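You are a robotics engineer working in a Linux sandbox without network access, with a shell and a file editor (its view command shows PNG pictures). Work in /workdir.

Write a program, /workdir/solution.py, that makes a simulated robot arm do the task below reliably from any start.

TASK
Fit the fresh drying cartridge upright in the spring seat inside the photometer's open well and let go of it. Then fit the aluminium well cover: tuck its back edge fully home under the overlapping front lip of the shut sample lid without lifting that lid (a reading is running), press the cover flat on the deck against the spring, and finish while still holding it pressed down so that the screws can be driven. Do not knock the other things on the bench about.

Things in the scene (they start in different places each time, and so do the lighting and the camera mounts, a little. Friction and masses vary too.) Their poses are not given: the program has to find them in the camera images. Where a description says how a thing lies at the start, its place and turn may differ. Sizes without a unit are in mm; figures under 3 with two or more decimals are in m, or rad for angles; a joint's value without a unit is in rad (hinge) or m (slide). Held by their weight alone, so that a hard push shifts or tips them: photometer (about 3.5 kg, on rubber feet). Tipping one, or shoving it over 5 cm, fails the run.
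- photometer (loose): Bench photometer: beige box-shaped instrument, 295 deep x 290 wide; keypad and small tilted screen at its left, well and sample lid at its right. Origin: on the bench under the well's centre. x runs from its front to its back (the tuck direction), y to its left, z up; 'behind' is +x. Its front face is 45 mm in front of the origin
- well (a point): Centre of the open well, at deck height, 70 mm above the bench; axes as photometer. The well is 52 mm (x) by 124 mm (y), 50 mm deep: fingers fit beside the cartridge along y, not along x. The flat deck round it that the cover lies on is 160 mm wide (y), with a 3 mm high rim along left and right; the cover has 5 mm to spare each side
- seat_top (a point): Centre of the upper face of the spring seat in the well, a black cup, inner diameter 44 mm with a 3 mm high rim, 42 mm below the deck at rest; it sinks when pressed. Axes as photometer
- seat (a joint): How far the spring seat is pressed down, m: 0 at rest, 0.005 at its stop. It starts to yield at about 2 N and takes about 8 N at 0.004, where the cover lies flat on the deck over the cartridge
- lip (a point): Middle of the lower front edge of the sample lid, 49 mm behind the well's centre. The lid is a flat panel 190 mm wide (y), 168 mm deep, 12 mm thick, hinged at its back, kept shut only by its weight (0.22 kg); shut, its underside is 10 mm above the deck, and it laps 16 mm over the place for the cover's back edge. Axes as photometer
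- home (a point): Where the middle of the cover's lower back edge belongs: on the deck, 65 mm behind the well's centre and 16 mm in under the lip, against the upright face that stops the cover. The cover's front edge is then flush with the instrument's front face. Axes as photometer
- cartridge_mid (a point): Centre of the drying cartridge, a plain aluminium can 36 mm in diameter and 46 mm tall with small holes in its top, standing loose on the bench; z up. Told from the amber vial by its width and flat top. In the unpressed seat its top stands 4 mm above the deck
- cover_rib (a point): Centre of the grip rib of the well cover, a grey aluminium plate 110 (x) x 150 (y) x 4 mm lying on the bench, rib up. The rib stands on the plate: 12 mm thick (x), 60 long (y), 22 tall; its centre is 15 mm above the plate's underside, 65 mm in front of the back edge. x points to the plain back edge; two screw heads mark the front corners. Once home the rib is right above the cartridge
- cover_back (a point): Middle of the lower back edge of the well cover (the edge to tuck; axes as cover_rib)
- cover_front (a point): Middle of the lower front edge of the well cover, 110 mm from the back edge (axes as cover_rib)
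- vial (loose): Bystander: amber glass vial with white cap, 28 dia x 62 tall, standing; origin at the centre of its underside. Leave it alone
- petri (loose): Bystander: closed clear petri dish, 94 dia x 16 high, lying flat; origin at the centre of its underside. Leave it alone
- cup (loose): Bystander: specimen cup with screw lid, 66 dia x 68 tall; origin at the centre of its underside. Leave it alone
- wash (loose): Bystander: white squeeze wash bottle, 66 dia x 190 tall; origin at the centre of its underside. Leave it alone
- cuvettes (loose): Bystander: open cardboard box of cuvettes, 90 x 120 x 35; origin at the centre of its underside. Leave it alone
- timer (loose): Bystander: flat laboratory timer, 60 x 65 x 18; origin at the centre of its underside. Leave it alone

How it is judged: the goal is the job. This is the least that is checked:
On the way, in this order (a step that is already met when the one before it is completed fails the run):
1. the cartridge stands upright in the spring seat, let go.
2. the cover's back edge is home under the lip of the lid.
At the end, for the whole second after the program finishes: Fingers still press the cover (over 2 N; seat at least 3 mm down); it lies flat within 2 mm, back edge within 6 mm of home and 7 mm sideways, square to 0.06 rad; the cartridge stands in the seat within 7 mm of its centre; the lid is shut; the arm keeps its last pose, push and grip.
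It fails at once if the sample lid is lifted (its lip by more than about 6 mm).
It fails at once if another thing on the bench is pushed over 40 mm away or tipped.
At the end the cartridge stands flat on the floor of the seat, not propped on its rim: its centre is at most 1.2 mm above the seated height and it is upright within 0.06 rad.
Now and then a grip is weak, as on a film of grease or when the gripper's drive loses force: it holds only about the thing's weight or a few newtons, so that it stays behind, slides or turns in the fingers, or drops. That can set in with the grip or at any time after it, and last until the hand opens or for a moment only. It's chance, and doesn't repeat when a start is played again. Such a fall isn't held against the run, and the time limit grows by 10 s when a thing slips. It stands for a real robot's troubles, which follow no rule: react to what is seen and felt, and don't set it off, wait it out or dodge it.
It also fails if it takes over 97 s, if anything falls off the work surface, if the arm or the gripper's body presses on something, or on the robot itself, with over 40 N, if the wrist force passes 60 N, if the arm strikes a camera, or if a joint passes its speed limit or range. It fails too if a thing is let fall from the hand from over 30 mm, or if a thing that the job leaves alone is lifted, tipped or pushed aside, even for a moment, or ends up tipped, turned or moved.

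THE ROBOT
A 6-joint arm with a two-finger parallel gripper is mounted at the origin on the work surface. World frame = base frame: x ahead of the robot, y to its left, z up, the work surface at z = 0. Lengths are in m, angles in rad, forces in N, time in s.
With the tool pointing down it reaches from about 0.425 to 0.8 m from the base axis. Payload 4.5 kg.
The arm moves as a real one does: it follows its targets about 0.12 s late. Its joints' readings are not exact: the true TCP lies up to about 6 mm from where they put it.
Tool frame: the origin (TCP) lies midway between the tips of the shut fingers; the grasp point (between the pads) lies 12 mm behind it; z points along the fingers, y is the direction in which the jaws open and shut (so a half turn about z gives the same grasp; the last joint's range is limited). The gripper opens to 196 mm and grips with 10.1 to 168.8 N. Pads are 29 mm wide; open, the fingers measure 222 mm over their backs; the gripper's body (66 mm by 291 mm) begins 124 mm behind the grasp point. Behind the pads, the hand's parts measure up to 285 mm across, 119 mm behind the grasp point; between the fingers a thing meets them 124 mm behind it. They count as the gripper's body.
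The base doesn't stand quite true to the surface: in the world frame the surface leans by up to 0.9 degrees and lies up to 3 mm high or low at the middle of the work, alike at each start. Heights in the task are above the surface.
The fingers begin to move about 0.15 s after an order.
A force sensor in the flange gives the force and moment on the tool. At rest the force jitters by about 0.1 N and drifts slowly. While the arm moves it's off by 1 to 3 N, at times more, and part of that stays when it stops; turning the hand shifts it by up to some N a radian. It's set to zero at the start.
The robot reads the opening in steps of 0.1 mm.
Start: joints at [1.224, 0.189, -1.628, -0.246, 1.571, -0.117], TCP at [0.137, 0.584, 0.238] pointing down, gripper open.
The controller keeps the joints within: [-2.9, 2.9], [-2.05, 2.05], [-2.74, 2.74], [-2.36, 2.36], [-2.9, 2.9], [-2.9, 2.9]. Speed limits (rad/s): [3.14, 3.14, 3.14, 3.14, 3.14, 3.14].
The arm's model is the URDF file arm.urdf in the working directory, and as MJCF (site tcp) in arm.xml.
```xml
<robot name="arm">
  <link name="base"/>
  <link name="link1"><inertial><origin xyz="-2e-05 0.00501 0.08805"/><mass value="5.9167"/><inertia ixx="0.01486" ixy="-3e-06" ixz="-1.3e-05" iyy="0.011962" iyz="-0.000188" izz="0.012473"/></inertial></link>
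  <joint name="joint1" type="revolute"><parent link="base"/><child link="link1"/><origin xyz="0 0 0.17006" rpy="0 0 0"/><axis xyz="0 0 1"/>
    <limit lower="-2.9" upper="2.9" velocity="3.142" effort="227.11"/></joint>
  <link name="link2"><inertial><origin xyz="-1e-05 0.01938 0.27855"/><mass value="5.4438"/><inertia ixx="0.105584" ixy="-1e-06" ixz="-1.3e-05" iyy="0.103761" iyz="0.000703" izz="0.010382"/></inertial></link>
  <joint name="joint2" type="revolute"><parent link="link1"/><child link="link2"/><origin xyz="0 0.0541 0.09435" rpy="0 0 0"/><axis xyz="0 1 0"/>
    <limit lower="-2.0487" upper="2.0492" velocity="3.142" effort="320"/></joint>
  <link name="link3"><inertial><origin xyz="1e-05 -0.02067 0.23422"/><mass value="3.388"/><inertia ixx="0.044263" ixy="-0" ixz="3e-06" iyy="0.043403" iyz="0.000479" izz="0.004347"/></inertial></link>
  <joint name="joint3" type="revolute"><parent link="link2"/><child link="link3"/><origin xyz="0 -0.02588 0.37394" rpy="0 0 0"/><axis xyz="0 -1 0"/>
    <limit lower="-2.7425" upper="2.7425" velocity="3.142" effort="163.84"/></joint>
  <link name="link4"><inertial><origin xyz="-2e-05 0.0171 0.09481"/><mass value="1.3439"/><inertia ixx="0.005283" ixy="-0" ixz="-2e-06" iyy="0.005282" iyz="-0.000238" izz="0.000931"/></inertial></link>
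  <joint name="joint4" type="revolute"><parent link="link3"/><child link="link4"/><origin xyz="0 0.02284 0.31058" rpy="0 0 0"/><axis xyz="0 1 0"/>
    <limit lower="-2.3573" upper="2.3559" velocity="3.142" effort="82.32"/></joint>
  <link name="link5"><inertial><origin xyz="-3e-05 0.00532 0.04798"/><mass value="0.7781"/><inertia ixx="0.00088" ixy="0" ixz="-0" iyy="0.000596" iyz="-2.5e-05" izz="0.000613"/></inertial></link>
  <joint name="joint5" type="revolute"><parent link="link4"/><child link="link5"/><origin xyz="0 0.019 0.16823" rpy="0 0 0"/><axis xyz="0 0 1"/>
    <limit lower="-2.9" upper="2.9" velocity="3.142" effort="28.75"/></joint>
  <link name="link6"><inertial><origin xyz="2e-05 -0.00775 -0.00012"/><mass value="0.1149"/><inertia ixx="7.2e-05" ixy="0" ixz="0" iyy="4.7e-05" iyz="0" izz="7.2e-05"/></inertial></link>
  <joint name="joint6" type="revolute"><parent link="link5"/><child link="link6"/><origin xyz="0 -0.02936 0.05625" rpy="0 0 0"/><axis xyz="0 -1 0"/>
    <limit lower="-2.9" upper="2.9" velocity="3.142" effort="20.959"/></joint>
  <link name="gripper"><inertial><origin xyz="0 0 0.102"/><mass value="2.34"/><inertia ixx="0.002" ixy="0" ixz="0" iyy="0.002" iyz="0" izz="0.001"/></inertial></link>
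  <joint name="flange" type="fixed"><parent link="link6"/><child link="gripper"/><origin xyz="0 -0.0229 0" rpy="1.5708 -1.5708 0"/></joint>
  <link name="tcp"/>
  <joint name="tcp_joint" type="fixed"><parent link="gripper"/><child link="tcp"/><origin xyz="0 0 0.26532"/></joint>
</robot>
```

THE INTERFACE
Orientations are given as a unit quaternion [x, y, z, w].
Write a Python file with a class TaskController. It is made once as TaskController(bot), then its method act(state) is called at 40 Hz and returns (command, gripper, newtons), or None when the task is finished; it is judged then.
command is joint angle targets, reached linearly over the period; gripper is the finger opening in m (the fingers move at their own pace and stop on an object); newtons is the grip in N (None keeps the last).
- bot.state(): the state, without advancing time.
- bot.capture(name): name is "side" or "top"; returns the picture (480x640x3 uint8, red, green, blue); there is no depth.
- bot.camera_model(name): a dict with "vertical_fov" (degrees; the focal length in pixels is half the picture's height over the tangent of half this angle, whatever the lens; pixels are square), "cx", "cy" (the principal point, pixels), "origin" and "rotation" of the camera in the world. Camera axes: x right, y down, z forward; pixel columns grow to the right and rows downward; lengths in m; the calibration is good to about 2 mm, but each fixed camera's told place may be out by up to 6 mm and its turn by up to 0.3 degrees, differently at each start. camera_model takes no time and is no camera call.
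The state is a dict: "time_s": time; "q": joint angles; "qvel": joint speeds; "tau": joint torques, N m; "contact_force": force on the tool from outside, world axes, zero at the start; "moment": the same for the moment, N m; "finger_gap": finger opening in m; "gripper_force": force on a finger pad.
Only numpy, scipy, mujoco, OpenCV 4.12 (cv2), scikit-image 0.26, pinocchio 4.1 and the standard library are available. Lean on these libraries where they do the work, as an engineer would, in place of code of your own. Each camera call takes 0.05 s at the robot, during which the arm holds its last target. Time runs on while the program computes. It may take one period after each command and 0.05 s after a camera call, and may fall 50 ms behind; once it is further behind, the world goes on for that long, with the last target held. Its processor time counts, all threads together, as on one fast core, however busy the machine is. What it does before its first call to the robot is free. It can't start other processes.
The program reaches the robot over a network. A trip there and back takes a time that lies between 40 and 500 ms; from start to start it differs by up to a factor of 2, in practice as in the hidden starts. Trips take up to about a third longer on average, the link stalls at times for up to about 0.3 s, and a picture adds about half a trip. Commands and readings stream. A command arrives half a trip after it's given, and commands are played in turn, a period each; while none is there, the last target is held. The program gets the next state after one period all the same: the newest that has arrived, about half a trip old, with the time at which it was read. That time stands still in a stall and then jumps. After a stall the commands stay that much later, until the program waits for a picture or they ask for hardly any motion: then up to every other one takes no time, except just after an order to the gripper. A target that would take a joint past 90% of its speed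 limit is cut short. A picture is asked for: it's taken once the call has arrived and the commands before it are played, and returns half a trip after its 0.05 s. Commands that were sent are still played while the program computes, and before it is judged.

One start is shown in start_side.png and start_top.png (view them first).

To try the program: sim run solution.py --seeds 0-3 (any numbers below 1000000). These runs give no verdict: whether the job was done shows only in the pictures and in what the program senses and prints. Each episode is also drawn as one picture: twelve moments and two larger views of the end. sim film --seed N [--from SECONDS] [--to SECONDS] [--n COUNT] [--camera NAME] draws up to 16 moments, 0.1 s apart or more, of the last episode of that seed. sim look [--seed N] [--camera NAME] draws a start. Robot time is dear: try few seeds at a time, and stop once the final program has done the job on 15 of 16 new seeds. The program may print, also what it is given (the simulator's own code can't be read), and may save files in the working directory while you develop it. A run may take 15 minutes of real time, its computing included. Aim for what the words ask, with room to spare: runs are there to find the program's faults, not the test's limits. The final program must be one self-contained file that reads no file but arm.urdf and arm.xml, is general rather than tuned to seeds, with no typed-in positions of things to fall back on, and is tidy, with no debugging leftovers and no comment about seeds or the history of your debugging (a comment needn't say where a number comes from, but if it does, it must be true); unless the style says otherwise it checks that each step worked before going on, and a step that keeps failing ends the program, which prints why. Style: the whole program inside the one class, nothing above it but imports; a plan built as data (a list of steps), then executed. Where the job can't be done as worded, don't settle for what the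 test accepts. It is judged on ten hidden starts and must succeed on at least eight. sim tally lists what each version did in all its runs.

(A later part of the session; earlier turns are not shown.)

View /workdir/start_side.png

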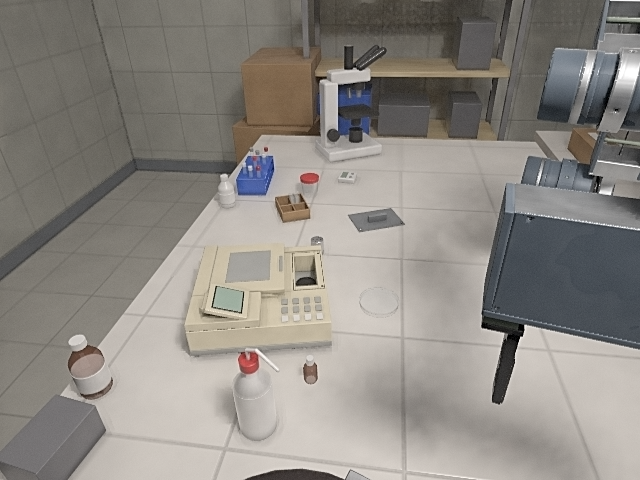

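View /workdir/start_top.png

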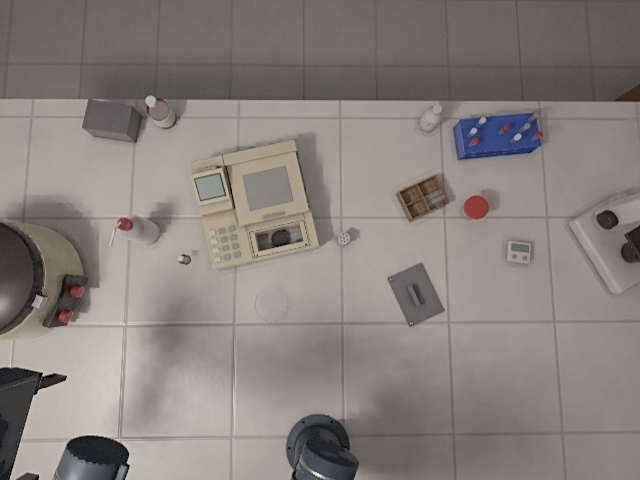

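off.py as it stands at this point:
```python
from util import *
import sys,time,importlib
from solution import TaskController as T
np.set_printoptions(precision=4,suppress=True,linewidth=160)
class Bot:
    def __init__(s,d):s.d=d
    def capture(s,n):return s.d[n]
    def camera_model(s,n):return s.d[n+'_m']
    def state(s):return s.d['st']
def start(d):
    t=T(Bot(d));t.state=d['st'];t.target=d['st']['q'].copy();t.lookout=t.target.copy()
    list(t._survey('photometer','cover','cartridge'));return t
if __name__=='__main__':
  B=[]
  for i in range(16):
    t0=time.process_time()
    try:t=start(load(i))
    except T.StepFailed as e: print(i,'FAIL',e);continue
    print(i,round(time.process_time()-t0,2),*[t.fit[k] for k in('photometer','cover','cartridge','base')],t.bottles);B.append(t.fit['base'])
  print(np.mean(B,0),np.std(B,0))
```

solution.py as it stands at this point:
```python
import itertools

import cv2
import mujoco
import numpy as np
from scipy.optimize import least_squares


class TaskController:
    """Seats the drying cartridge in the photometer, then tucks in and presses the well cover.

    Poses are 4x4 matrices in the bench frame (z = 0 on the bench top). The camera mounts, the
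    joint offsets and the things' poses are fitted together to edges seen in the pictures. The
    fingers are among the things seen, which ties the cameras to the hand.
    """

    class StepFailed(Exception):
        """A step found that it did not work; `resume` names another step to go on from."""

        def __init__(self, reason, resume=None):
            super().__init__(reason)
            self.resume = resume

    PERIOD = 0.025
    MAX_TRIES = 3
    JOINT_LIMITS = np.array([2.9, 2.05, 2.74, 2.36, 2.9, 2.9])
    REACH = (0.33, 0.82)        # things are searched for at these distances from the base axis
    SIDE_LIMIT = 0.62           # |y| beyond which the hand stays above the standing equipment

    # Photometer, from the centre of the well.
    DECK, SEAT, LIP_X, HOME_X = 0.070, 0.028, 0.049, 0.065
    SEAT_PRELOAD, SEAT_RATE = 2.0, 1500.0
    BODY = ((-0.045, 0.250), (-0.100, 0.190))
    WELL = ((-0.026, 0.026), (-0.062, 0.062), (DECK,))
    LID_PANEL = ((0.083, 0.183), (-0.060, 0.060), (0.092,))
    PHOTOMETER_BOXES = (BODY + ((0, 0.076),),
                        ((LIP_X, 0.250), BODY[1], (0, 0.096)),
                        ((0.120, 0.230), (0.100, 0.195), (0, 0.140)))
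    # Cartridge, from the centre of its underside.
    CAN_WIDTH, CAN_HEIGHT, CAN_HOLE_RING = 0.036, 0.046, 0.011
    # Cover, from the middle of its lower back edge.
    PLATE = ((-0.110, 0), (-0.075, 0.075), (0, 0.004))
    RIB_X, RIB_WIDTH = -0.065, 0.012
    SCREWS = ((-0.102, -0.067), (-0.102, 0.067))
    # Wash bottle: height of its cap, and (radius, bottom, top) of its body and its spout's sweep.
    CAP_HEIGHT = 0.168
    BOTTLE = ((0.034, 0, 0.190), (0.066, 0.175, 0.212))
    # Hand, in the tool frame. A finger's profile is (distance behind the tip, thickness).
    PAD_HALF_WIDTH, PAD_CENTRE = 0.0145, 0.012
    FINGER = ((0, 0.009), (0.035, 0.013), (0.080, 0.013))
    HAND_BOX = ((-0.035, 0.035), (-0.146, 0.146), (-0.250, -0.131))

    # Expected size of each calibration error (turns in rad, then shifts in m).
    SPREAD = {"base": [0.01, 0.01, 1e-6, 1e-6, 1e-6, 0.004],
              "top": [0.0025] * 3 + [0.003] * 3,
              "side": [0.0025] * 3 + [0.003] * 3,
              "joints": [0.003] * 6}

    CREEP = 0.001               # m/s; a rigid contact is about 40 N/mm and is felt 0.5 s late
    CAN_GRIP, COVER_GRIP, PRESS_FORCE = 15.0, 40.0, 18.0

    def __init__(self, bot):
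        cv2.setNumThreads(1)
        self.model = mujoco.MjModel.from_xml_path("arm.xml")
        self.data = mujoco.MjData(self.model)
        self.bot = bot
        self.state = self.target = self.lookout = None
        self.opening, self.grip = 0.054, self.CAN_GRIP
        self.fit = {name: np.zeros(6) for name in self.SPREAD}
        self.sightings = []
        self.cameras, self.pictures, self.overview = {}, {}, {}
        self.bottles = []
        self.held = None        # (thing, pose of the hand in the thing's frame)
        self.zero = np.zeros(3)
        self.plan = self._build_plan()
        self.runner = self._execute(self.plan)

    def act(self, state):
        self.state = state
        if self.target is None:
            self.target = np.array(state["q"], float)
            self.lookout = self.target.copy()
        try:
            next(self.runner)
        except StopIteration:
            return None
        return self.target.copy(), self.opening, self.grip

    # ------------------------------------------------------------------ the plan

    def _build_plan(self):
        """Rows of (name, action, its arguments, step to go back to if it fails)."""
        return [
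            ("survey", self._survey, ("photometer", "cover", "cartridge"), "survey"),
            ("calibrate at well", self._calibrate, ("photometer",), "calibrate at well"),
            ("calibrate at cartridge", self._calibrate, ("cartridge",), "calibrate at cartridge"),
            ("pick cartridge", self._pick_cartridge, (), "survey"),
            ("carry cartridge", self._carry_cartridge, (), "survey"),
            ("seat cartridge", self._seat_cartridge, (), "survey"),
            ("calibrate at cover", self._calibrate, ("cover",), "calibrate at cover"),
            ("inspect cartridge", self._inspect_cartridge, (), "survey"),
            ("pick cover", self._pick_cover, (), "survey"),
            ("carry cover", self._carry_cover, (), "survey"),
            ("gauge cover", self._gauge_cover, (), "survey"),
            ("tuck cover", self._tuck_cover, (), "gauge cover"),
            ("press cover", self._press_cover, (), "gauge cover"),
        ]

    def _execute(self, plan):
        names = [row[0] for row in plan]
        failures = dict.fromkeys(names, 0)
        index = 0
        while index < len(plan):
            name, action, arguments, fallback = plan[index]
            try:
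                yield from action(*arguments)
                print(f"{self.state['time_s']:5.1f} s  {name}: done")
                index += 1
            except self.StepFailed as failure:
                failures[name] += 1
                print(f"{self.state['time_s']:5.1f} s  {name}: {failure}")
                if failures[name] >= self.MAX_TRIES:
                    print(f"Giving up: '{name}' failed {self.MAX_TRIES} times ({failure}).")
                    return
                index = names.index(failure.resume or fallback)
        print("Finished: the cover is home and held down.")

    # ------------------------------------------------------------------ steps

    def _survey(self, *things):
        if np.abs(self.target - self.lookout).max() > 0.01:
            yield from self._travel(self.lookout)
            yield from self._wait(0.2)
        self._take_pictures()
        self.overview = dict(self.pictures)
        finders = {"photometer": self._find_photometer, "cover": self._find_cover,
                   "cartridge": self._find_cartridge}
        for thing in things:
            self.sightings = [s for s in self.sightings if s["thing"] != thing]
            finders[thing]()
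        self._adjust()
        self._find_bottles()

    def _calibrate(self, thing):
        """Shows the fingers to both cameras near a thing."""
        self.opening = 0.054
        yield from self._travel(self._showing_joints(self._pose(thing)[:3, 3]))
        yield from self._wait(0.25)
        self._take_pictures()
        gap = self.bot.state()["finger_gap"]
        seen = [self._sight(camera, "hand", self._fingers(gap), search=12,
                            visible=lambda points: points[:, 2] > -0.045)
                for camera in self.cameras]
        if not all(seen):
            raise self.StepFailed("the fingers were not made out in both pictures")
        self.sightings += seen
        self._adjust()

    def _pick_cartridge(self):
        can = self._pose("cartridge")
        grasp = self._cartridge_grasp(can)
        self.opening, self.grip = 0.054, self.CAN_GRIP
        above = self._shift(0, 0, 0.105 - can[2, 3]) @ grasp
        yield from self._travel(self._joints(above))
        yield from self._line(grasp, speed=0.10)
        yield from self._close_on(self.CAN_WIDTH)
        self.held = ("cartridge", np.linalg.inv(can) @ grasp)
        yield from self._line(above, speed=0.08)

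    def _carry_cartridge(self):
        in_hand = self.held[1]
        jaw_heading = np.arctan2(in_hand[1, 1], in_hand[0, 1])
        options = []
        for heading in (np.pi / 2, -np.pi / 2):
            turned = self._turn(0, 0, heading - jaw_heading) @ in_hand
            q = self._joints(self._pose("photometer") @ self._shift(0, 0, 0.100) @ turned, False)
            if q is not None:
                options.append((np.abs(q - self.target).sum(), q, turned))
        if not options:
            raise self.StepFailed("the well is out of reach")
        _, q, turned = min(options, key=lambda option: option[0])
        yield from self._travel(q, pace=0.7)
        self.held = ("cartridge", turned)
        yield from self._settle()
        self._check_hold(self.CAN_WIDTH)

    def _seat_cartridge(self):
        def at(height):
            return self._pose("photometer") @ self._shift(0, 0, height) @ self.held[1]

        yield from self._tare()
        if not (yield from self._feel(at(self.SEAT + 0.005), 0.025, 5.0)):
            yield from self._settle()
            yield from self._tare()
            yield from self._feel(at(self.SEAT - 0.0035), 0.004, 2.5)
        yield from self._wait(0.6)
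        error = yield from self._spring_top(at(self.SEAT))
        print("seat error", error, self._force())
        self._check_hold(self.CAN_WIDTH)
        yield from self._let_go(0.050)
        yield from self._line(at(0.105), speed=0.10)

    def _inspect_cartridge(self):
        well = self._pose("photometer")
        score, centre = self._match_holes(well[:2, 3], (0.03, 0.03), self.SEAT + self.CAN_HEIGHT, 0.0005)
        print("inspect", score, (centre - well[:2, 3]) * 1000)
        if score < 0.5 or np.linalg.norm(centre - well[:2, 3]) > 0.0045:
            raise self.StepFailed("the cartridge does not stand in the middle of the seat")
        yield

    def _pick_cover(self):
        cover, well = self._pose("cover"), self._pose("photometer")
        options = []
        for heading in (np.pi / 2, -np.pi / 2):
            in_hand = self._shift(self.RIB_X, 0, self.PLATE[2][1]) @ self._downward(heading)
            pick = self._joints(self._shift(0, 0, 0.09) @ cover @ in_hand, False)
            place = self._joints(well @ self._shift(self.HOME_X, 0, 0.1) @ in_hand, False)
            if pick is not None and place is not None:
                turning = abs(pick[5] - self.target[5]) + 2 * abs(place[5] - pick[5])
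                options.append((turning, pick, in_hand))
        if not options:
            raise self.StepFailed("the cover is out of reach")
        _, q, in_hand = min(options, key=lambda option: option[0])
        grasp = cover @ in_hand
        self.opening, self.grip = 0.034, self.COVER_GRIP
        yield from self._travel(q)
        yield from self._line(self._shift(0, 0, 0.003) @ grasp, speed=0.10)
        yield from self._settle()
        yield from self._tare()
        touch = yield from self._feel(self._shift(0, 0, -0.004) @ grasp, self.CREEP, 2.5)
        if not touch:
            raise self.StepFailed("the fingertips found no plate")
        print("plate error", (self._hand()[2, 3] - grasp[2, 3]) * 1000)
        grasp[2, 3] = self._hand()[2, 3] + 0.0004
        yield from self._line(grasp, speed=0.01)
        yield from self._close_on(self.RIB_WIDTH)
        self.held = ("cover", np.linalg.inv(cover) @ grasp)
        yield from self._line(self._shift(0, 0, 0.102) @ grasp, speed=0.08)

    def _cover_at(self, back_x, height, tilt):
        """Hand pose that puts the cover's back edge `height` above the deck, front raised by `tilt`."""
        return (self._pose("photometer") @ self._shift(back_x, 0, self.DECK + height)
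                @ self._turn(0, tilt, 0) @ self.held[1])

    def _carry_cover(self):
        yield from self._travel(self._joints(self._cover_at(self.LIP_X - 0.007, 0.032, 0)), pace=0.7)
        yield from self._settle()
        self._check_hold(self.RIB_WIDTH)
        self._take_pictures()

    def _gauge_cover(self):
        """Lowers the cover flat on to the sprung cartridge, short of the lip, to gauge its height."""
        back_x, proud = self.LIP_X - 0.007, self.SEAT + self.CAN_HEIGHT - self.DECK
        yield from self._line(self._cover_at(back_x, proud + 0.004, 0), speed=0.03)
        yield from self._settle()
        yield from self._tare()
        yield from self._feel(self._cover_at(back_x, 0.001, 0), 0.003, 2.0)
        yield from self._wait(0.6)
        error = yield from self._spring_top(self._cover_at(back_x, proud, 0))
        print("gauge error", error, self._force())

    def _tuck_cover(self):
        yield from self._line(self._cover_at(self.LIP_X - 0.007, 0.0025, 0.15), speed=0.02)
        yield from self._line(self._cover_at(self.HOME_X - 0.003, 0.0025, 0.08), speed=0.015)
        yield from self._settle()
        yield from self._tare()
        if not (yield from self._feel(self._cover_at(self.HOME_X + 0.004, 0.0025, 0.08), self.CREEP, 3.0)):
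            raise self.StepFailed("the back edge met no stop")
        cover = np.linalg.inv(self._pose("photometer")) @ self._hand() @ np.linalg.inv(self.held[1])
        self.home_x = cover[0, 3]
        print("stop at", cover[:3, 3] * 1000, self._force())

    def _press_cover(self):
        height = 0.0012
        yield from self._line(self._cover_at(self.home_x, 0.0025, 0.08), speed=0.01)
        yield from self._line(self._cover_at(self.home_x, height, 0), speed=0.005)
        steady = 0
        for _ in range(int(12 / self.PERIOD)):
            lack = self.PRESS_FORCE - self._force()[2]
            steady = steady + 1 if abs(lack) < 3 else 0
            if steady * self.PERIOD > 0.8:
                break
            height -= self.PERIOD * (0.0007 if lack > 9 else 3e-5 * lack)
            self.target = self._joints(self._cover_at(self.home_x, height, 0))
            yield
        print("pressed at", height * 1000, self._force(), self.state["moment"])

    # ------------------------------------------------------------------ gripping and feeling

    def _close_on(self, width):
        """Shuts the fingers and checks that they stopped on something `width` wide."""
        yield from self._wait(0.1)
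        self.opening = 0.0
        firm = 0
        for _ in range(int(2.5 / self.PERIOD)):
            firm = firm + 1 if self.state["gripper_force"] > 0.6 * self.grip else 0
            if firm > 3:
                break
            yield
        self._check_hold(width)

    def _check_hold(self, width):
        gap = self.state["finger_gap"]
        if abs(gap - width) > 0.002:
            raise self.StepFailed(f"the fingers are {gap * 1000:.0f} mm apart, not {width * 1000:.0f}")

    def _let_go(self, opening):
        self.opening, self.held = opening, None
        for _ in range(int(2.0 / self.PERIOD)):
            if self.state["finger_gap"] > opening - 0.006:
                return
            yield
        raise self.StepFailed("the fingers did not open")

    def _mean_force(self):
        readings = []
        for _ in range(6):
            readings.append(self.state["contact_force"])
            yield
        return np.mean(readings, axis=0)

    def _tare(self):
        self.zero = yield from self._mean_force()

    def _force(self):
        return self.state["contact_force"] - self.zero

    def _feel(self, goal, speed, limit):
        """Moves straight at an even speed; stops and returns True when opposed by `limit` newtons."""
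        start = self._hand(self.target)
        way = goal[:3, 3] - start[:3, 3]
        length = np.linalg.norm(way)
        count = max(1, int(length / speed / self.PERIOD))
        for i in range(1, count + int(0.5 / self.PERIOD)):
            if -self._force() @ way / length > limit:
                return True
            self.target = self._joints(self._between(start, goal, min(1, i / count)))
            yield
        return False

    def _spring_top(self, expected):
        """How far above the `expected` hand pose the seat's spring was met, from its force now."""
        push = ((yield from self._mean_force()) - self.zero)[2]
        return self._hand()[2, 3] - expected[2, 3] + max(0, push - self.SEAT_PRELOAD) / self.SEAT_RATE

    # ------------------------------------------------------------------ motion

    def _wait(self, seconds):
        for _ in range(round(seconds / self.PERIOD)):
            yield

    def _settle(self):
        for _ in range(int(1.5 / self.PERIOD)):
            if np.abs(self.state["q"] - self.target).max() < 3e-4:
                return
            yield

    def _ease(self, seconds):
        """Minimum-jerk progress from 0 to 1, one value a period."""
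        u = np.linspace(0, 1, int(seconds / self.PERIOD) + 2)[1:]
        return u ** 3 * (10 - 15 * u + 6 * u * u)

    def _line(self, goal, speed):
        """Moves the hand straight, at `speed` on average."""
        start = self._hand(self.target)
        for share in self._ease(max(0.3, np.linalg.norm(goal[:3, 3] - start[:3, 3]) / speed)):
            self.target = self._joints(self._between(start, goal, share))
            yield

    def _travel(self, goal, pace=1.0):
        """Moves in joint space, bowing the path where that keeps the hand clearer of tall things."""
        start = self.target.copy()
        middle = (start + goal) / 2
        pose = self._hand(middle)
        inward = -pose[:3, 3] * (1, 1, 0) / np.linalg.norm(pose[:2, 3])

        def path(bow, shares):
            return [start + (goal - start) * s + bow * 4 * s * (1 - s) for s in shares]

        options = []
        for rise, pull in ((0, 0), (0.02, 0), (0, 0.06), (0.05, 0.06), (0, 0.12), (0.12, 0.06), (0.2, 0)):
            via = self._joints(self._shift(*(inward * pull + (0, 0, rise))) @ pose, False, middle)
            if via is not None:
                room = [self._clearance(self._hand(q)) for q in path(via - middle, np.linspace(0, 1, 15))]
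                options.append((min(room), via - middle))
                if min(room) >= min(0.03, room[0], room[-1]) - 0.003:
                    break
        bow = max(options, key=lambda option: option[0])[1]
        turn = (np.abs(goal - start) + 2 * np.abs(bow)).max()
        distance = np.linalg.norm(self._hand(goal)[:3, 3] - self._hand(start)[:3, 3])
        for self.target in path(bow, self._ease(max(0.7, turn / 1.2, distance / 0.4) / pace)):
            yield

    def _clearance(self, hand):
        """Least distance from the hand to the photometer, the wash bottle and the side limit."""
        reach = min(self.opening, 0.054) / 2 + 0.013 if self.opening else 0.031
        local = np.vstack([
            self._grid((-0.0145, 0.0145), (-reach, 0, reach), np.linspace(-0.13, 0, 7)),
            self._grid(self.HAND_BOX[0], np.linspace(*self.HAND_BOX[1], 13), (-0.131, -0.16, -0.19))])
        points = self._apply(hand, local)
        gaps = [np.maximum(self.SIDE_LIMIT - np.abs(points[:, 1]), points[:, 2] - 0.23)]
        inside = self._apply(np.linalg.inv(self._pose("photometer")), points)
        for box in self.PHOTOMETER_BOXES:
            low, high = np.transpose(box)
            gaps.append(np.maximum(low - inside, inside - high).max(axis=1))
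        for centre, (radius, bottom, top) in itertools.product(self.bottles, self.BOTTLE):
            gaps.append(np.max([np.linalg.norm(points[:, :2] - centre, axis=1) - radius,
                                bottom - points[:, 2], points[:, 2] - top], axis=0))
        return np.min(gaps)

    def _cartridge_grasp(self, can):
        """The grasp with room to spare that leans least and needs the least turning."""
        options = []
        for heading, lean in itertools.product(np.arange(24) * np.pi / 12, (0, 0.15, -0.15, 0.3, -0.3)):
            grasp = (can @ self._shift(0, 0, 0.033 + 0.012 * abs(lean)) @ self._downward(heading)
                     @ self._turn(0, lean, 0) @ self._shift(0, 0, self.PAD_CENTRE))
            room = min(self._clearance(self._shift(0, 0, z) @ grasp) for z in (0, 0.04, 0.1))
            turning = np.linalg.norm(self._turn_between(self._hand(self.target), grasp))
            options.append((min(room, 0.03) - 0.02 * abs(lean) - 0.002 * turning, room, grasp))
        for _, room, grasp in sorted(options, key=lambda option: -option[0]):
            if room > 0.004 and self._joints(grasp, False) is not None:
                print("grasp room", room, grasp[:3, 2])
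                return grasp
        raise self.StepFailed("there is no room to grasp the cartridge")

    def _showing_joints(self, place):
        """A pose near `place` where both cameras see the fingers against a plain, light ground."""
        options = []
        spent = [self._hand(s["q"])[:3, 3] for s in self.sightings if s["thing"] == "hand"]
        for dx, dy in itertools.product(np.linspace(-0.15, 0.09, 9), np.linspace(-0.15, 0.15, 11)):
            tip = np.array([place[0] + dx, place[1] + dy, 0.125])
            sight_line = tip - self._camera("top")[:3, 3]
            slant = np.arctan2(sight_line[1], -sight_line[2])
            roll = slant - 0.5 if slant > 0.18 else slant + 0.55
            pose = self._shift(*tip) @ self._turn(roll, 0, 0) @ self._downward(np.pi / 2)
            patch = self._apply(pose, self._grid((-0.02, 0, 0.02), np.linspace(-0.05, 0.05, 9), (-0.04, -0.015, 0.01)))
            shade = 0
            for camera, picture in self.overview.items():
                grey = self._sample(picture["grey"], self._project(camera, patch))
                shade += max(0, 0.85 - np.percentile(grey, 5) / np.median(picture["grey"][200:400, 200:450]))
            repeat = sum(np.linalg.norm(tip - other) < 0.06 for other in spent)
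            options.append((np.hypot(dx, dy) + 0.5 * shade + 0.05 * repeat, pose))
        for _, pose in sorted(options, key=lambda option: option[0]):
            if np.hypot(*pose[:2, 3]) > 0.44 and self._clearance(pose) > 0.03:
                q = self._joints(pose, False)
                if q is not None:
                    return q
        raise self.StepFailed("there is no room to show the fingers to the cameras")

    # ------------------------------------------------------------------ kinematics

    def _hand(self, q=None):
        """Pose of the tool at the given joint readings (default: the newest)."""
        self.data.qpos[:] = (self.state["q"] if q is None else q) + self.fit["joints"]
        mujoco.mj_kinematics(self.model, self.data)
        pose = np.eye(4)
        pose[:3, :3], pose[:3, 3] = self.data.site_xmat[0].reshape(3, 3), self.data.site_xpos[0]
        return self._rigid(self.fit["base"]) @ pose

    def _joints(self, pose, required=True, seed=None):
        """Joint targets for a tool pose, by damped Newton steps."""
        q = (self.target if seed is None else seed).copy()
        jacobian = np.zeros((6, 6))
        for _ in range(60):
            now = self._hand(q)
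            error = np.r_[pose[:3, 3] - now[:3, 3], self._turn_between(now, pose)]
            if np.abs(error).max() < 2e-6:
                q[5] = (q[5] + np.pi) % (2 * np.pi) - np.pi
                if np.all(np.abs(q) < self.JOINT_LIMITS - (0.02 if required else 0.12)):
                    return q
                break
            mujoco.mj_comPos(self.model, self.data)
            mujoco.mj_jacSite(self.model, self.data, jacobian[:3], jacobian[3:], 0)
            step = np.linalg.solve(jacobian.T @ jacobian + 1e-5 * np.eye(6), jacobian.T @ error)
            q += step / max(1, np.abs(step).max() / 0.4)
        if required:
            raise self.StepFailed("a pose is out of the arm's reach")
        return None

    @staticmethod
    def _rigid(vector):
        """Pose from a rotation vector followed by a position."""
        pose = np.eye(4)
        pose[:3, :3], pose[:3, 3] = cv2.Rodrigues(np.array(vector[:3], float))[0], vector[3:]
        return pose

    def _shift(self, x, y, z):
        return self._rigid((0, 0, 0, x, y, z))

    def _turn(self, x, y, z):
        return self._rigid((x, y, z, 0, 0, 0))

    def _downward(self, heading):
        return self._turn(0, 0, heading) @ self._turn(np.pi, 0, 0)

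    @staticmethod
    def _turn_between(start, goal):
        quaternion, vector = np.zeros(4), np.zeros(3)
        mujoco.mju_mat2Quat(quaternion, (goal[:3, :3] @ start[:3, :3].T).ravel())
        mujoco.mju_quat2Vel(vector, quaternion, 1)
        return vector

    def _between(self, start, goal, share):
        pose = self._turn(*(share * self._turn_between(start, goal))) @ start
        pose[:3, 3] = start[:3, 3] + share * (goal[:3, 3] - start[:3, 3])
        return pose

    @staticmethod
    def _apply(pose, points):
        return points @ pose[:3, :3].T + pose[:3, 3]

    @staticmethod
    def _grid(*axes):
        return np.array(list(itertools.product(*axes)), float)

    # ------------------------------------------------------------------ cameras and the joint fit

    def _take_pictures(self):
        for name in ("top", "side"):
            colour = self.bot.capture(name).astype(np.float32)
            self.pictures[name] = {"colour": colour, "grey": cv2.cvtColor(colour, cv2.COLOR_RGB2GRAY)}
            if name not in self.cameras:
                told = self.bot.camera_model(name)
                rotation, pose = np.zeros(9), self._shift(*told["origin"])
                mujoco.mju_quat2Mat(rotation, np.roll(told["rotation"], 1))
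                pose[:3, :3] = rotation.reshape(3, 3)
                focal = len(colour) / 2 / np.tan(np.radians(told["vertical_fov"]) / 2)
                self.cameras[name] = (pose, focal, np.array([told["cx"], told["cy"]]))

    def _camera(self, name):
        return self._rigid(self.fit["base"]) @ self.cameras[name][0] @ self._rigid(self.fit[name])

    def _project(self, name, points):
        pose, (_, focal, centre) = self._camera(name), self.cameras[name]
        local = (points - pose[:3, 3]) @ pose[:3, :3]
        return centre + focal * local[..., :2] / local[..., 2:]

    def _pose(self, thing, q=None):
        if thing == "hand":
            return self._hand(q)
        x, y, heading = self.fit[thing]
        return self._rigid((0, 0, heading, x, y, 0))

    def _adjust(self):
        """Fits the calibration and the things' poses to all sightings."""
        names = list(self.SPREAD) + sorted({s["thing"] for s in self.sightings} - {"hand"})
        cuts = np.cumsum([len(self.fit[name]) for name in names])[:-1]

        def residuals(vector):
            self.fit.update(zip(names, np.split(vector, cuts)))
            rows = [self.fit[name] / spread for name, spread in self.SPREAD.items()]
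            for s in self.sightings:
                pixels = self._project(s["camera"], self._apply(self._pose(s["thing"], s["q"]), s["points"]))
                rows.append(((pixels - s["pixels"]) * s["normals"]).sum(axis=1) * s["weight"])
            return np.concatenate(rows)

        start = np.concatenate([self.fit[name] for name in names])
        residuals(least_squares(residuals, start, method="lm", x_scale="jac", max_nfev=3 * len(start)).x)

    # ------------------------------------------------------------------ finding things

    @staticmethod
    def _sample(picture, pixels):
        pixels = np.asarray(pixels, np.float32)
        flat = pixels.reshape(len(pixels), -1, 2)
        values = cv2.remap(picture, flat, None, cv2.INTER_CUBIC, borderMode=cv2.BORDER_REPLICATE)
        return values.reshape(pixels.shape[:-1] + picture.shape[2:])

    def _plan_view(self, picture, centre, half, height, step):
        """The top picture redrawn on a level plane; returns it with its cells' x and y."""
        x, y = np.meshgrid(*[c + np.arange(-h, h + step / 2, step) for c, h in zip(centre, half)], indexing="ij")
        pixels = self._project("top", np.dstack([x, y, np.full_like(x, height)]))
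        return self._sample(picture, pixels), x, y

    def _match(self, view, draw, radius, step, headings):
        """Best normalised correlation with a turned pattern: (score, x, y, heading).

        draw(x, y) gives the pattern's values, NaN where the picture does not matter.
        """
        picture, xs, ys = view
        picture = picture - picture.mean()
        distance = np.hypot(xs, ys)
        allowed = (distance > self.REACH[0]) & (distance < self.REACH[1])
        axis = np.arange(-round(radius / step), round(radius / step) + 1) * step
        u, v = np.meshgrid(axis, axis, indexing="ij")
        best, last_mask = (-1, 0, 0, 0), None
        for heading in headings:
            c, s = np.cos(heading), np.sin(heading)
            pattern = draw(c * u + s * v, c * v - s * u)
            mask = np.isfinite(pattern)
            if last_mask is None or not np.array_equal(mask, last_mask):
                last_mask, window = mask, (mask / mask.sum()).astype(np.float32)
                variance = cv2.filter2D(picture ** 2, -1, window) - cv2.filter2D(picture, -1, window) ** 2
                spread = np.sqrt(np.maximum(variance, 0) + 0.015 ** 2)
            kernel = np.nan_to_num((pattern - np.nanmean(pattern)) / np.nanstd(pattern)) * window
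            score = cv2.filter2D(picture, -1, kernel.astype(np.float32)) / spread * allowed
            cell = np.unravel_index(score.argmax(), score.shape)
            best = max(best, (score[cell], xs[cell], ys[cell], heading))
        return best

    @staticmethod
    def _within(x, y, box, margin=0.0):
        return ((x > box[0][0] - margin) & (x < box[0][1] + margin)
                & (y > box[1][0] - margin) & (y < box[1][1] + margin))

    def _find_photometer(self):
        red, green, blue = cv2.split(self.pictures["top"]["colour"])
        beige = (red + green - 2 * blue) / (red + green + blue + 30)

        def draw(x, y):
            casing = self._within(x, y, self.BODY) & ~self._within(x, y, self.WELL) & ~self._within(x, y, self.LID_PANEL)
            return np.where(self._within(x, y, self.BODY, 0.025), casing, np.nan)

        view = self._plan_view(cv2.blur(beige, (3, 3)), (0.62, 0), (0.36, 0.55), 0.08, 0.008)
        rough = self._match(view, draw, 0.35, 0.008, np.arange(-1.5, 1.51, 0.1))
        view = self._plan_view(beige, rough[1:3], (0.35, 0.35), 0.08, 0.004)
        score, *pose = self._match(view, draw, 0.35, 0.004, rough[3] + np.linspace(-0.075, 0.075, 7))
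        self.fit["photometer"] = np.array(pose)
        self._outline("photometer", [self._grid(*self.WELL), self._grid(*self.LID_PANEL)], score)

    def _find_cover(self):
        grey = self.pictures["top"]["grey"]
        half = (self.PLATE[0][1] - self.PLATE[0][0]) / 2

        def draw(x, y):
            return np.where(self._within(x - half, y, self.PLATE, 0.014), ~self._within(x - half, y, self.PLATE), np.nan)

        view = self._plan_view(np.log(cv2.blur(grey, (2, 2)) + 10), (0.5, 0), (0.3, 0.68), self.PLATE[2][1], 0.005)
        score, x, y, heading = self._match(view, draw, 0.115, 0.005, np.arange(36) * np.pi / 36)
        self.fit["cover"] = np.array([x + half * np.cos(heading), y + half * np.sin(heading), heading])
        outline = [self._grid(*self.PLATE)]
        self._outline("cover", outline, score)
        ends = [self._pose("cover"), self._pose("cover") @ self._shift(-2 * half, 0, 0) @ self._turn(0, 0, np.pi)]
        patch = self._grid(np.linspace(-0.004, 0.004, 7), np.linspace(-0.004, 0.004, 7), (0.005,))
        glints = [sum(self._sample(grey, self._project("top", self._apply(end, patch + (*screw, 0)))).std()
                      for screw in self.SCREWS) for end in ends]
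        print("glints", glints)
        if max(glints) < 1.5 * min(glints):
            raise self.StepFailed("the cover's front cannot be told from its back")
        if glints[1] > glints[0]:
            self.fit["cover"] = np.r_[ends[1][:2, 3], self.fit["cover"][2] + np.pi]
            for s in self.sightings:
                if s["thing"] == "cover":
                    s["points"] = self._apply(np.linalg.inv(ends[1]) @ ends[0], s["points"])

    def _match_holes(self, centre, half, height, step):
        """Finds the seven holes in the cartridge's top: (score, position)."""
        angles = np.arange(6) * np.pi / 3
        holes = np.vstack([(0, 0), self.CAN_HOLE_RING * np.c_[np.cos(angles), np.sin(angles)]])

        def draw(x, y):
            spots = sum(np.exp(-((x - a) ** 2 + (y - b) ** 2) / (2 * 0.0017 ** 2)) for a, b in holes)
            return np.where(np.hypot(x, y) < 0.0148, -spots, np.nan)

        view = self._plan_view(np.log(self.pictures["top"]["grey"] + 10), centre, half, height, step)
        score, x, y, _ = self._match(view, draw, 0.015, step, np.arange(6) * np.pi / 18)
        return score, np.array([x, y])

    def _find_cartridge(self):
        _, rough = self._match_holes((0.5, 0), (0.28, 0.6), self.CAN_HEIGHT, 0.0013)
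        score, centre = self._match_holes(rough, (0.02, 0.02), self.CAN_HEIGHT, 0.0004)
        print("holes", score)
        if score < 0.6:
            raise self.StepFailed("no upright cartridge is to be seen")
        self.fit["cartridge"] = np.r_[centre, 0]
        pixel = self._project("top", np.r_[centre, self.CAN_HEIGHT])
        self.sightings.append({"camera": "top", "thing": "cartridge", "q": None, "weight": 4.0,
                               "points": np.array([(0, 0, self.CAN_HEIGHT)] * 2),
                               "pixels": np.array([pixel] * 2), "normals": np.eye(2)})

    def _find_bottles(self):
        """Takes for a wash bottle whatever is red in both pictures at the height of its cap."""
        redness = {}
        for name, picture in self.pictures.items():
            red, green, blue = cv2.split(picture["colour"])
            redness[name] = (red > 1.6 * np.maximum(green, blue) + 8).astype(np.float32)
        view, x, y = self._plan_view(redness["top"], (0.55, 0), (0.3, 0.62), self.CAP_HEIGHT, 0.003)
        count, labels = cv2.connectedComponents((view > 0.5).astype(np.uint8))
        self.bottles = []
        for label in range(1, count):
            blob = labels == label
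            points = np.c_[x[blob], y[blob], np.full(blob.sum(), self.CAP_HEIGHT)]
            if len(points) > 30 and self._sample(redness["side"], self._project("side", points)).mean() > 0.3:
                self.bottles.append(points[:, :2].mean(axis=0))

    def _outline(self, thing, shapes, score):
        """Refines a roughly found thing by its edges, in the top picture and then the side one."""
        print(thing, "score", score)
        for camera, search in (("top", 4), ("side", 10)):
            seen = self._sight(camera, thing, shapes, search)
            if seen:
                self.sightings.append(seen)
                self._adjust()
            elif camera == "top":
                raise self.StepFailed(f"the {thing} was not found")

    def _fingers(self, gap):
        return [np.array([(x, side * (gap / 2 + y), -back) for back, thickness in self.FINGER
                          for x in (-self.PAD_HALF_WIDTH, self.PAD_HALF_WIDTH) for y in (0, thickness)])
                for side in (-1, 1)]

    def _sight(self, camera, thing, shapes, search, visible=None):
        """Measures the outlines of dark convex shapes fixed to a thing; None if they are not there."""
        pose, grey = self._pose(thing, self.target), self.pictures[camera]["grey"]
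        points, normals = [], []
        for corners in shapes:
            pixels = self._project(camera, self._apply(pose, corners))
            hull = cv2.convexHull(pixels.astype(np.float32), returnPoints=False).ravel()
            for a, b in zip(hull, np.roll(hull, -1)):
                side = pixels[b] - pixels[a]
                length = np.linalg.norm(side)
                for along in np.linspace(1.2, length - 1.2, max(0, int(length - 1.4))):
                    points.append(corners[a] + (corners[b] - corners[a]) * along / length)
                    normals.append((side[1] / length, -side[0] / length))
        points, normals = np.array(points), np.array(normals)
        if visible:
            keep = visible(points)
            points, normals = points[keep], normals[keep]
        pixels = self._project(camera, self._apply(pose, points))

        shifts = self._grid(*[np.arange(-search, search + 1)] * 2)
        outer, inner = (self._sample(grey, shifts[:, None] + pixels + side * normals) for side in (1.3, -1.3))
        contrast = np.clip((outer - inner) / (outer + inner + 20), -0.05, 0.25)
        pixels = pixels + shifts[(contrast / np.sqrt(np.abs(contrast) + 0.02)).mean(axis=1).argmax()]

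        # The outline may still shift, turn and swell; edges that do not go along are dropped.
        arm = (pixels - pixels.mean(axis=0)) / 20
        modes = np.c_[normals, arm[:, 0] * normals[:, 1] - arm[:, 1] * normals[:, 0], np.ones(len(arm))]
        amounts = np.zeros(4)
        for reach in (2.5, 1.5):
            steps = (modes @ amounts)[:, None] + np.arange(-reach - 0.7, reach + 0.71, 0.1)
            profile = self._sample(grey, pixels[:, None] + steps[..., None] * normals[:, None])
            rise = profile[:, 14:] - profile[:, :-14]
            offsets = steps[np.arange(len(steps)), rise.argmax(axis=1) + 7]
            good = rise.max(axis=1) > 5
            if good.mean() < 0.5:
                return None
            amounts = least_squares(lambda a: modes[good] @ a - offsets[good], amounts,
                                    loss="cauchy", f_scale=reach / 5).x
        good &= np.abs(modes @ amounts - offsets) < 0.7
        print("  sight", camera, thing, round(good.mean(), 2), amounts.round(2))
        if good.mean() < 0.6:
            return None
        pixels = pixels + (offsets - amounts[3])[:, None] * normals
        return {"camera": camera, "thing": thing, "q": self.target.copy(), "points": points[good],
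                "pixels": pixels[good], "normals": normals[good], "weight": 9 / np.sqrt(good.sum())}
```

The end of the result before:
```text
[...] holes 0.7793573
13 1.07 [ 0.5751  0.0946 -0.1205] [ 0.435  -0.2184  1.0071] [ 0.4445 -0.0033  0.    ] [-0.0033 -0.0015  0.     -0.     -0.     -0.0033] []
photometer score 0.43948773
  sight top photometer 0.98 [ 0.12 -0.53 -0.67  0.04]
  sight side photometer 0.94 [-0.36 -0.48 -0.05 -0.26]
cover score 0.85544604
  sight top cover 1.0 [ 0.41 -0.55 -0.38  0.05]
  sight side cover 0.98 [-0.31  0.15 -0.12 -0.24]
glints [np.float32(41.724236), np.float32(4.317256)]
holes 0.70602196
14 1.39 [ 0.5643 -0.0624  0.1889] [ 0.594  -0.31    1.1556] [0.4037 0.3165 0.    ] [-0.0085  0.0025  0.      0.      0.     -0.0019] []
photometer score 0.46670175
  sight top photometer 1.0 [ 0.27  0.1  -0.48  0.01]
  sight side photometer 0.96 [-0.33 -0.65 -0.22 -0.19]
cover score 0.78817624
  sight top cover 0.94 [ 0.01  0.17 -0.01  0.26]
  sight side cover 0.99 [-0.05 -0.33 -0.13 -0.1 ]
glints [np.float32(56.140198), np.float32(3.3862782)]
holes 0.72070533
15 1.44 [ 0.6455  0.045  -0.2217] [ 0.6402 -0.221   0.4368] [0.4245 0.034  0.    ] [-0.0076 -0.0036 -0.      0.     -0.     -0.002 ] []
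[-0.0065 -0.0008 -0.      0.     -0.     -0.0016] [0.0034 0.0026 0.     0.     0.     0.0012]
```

```bash
cd /workdir; python - <<'E'
s=open('solution.py').read()
def rep(a,b):
    global s
    assert s.count(a)==1,a
    s=s.replace(a,b)
def between(a,b,new):
    global s
    i=s.index(a);j=s.index(b,i);s=s[:i]+new+s[j:]
between('    def _match(self','    @staticmethod\n    def _within','''    def _matches(self, view, draw, radius, step, headings):
        """Peaks of normalised correlation with a turned pattern, best first: (score, x, y, heading).

        draw(x, y) gives the pattern's values, NaN where the picture does not matter.
        """
        picture, xs, ys = view
        picture = picture - picture.mean()
        axis = np.arange(-round(radius / step), round(radius / step) + 1) * step
        u, v = np.meshgrid(axis, axis, indexing="ij")
        scores, last_mask = [], None
        for heading in headings:
            c, s = np.cos(heading), np.sin(heading)
            pattern = draw(c * u + s * v, c * v - s * u)
            mask = np.isfinite(pattern)
            if not np.array_equal(mask, last_mask):
                last_mask, window = mask, (mask / mask.sum()).astype(np.float32)
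                variance = cv2.filter2D(picture ** 2, -1, window) - cv2.filter2D(picture, -1, window) ** 2
                spread = np.sqrt(np.maximum(variance, 0) + 0.015 ** 2)
            kernel = np.nan_to_num((pattern - np.nanmean(pattern)) / np.nanstd(pattern)) * window
            scores.append(cv2.filter2D(picture, -1, kernel.astype(np.float32)) / spread)
        distance = np.hypot(xs, ys)
        best = np.max(scores, axis=0) * ((distance > self.REACH[0]) & (distance < self.REACH[1]))
        while True:
            cell = np.unravel_index(best.argmax(), best.shape)
            yield best[cell], xs[cell], ys[cell], headings[np.argmax([score[cell] for score in scores])]
            best[np.hypot(xs - xs[cell], ys - ys[cell]) < radius / 2] = -1

''')
between('        rough = self._match(view','    def _match_holes','''        for _, x, y, heading in itertools.islice(self._matches(view, draw, 0.35, 0.008, np.arange(-15, 16) / 10), 3):
            close = self._plan_view(beige, (x, y), (0.35, 0.35), 0.08, 0.005)
            score, *pose = next(self._matches(close, draw, 0.35, 0.005, heading + np.linspace(-0.075, 0.075, 7)))
            print("phot", _, score)
            self.fit["photometer"] = np.array(pose)
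            if self._outline("photometer", [self._grid(*self.WELL), self._grid(*self.LID_PANEL)]):
                return
        raise self.StepFailed("the photometer was not found")

    def _find_cover(self):
        grey = self.pictures["top"]["grey"]
        half = (self.PLATE[0][1] - self.PLATE[0][0]) / 2
        patch = self._grid(np.linspace(-0.006, 0.006, 9), np.linspace(-0.006, 0.006, 9), (0.005,))

        def draw(x, y):
            plate = self._within(x - half, y, self.PLATE)
            return np.where(self._within(x - half, y, self.PLATE, 0.014), ~plate, np.nan)

        def glint(pose):
            """How far the duller of the two screw heads stands out, were the cover at this pose."""
            self.fit["cover"] = pose
            spots = [self._sample(grey, self._project("top", self._apply(self._pose("cover"), patch + (x, y, 0))))
                     for x, y in self.SCREWS]
            return min(spot[20:61].max() - np.median(spot) for spot in spots)

        view = self._plan_view(np.log(cv2.blur(grey, (2, 2)) + 10), (0.5, 0), (0.3, 0.68), self.PLATE[2][1], 0.005)
        for _, x, y, heading in itertools.islice(self._matches(view, draw, 0.115, 0.005, np.arange(36) * np.pi / 36), 4):
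            on_photometer = self._apply(np.linalg.inv(self._pose("photometer")), np.array([x, y, 0]))
            if self._within(*on_photometer[:2], self.LID_PANEL, 0.02):
                continue
            self.fit["cover"] = np.array([x + half * np.cos(heading), y + half * np.sin(heading), heading])
            if not self._outline("cover", [self._grid(*self.PLATE)]):
                continue
            pose = self.fit["cover"]
            reverse = pose + (-2 * half * np.cos(pose[2]), -2 * half * np.sin(pose[2]), np.pi)
            (dull, _), (bright, pose) = sorted(((glint(end), end) for end in (pose, reverse)), key=lambda end: end[0])
            print("glints", dull, bright)
            self._forget("cover")
            self.fit["cover"] = pose
            if bright > 1.5 * dull + 5 and self._outline("cover", [self._grid(*self.PLATE)]):
                return
        raise self.StepFailed("the cover was not found lying flat")

''')
rep("        score, x, y, _ = self._match(view, draw, 0.015, step, np.arange(6) * np.pi / 18)","        score, x, y, _ = next(self._matches(view, draw, 0.015, step, np.arange(6) * np.pi / 18))")
between('    def _outline','    def _fingers','''    def _outline(self, thing, shapes):
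        """Refines a roughly found thing by its edges; says whether the top picture shows them."""
        for camera, search in (("top", 4), ("side", 10)):
            seen = self._sight(camera, thing, shapes, search, share=0.8)
            if seen:
                self.sightings.append(seen)
                self._adjust()
            elif camera == "top":
                return False
        return True

    def _forget(self, thing):
        self.sightings = [s for s in self.sightings if s["thing"] != thing]

''')
rep('''            self.sightings = [s for s in self.sightings if s["thing"] != thing]
            finders[thing]()''','''            self._forget(thing)
        for thing in things:
            finders[thing]()''')
rep("shapes, search, visible=None)","shapes, search, share, visible=None)")
rep("if good.mean() < 0.6:","if good.mean() < share:")
rep("search=12,","search=12, share=0.6,")
rep("(red > 1.6 * np.maximum(green, blue) + 8).astype(np.float32)\n","(red > 1.4 * np.maximum(green, blue) + 8).astype(np.float32)\n        redness[\"side\"] = cv2.dilate(redness[\"side\"], np.ones((11, 11)))\n")
rep("            if len(points) > 30 and","            print('red',len(points),points.mean(0),self._sample(redness['side'], self._project('side', points)).mean()) if len(points)>15 and points[0,1]>0 else 0\n            if len(points) > 30 and")
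open('solution.py','w').write(s)
E
OMP_NUM_THREADS=1 python off.py | grep -v sight
```

```text
phot 0.5629144 0.5569449
glints 4.2468414 37.480064
holes 0.73901886
red 95 [0.359  0.6067 0.168 ] 0.0
red 111 [0.4192 0.5852 0.168 ] 0.0
red 89 [0.5487 0.5223 0.168 ] 1.0
0 1.18 [0.5917 0.0445 0.2241] [ 0.512  -0.2128  2.1253] [0.5497 0.4205 0.    ] [-0.0045  0.0013 -0.      0.     -0.     -0.0014] [array([0.5487, 0.5223])]
phot 0.5527948 0.53810894
glints 4.8723145 45.375008
holes 0.73769873
red 100 [0.3613 0.606  0.168 ] 0.0
red 101 [0.4215 0.5824 0.168 ] 0.0
red 83 [0.621  0.4737 0.168 ] 1.0
1 1.0 [ 0.585   0.1196 -0.2436] [ 0.4024 -0.3819  4.1595] [0.4427 0.3945 0.    ] [-0.0068 -0.0029 -0.      0.     -0.     -0.0011] [array([0.621 , 0.4737])]
phot 0.47169104 0.44804925
glints 3.566475 34.906113
holes 0.7124623
red 102 [0.3659 0.6039 0.168 ] 0.0
red 104 [0.4246 0.5827 0.168 ] 0.0
red 20 [0.6019 0.486  0.168 ] 1.0
2 0.99 [ 0.6339  0.0205 -0.2089] [ 0.4101 -0.3771  2.7454] [ 0.4908 -0.1251  0.    ] [-0.0062  0.0024 -0.      0.     -0.     -0.0001] []
phot 0.5170089 0.5002534
glints 5.4220123 53.963715
holes 0.7732274
red 96 [0.3637 0.6009 0.168 ] 0.0
red 82 [0.4231 0.5789 0.168 ] 0.0
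red 73 [0.5711 0.4401 0.168 ] 1.0
3 0.94 [ 0.617  -0.03    0.0379] [ 0.4245 -0.3568  3.6925] [0.5632 0.2901 0.    ] [-0.0044 -0.0005 -0.      0.      0.     -0.001 ] [array([0.5711, 0.4401])]
phot 0.5776206 0.56417686
glints 2.2689972 35.808136
holes 0.77772045
red 105 [0.3622 0.604  0.168 ] 0.0
red 107 [0.4229 0.5815 0.168 ] 0.0
red 90 [0.618  0.4499 0.168 ] 1.0
4 1.02 [ 0.6004 -0.0276 -0.2092] [ 0.448  -0.3248  2.5642] [ 0.516  -0.1697  0.    ] [-0.0046 -0.0032  0.      0.     -0.     -0.0007] [array([0.618 , 0.4499])]
phot 0.54982185 0.51904005
glints 4.460724 35.45572
holes 0.73375547
red 93 [0.3639 0.6029 0.168 ] 0.0
red 85 [0.4236 0.5782 0.168 ] 0.0
red 75 [0.6195 0.4802 0.168 ] 1.0018982
5 1.05 [ 0.5258  0.1623 -0.1107] [ 0.5365 -0.3362  0.9918] [ 0.5086 -0.1242  0.    ] [-0.0077  0.001  -0.     -0.      0.     -0.0015] [array([0.6195, 0.4802])]
phot 0.5718605 0.5642353
glints 1.5004501 36.27648
holes 0.78582823
red 101 [0.36   0.6039 0.168 ] 0.0
red 92 [0.4202 0.5808 0.168 ] 0.0
red 72 [0.5559 0.5035 0.168 ] 1.0
6 0.93 [ 0.5885 -0.0831 -0.062 ] [ 0.5361 -0.3555  5.5411] [0.3496 0.339  0.    ] [-0.0037  0.0032 -0.      0.     -0.     -0.0013] [array([0.5559, 0.5035])]
phot 0.54180413 0.51966554
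glints 3.6548157 19.057693
holes 0.72686446
red 111 [0.3608 0.6019 0.168 ] 0.0
red 114 [0.4211 0.5785 0.168 ] 0.0
red 86 [0.5915 0.4648 0.168 ] 1.0004088
7 0.96 [ 0.6135  0.1775 -0.1328] [ 0.4377 -0.3358  2.1549] [ 0.4553 -0.0215  0.    ] [-0.0059 -0.002   0.     -0.     -0.     -0.0012] [array([0.5915, 0.4648])]
phot 0.5312639 0.48715368
glints 2.3604584 48.58419
holes 0.80620277
red 117 [0.3601 0.601  0.168 ] 0.0
red 112 [0.4207 0.5779 0.168 ] 0.0
red 88 [0.5927 0.4379 0.168 ] 0.999999
8 1.02 [0.5548 0.0941 0.146 ] [ 0.4938 -0.3911  4.7003] [0.5138 0.4894 0.    ] [-0.0045  0.0014 -0.      0.     -0.     -0.0033] [array([0.5927, 0.4379])]
phot 0.56058544 0.53838205
glints 3.0253983 39.409225
holes 0.6486282
red 70 [0.3649 0.6084 0.168 ] 0.0
red 70 [0.4257 0.5841 0.168 ] 0.0
red 71 [0.6194 0.5075 0.168 ] 1.0
9 0.97 [0.655  0.0554 0.1357] [ 0.4579 -0.1711  1.5391] [0.5264 0.2987 0.    ] [-0.0046 -0.0027 -0.     -0.     -0.      0.0005] [array([0.6194, 0.5075])]
phot 0.49672386 0.49603826
glints 3.3058777 49.275375
holes 0.8269645
red 71 [0.3606 0.6085 0.168 ] 0.0
red 76 [0.4203 0.5872 0.168 ] 0.0
red 76 [0.5922 0.4902 0.168 ] 0.62728167
10 1.22 [ 0.5439 -0.0393 -0.1757] [ 0.5599 -0.3073  1.1606] [0.3912 0.3876 0.    ] [-0.0073 -0.0006 -0.     -0.      0.     -0.0015] [array([0.5922, 0.4902])]
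phot 0.6131019 0.5945647
glints 4.6881638 45.835304
holes 0.8475267
red 93 [0.363  0.6058 0.168 ] 0.0
red 114 [0.4232 0.5831 0.168 ] 0.0
red 83 [0.5563 0.46   0.168 ] 1.0
11 0.99 [ 0.6181  0.0129 -0.2302] [ 0.588  -0.3243  4.8116] [0.4423 0.3728 0.    ] [-0.0071  0.0007  0.      0.     -0.     -0.0021] [array([0.5563, 0.46  ])]
phot 0.5582592 0.5404942
glints 3.7382355 88.2824
holes 0.74490577
red 94 [0.3637 0.6047 0.168 ] 0.0
red 100 [0.4231 0.5821 0.168 ] 0.0
red 71 [0.6376 0.4886 0.168 ] 1.0002176
12 1.0 [ 0.6362  0.1208 -0.1521] [ 0.4887 -0.2652  2.1922] [0.3816 0.4487 0.    ] [-0.0046 -0.001  -0.     -0.     -0.     -0.0025] [array([0.6376, 0.4886])]
phot 0.58664846 0.5653638
glints 3.8828888 50.267723
holes 0.77784127
red 65 [0.363 0.606 0.168] 0.0
red 72 [0.4234 0.5836 0.168 ] 0.0
13 1.11 [ 0.5751  0.0943 -0.1202] [ 0.4349 -0.2187  1.0089] [ 0.4441 -0.0037  0.    ] [-0.0033 -0.0013  0.      0.     -0.     -0.0029] []
phot 0.48802102 0.448668
glints 3.9084854 63.155174
holes 0.70709145
red 103 [0.3656 0.6054 0.168 ] 0.0
red 117 [0.4256 0.5846 0.168 ] 0.0
red 87 [0.6097 0.4496 0.168 ] 0.94536406
14 1.25 [ 0.5642 -0.0622  0.1876] [ 0.5939 -0.3094  1.1567] [0.4037 0.3165 0.    ] [-0.0077  0.0031 -0.      0.      0.     -0.002 ] [array([0.6097, 0.4496])]
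phot 0.4747175 0.4661641
glints 2.4259415 81.34088
holes 0.718488
red 82 [0.3617 0.6033 0.168 ] 0.0
red 82 [0.4218 0.5795 0.168 ] 0.0
red 72 [0.6014 0.5253 0.168 ] 0.86858
15 1.28 [ 0.6456  0.0448 -0.2218] [ 0.6402 -0.2213  0.4364] [0.4241 0.034  0.    ] [-0.0076 -0.0036 -0.      0.     -0.     -0.0017] [array([0.6014, 0.5253])]
[-0.0056 -0.0003 -0.      0.     -0.     -0.0015] [0.0015 0.0022 0.     0.     0.     0.0009]
```

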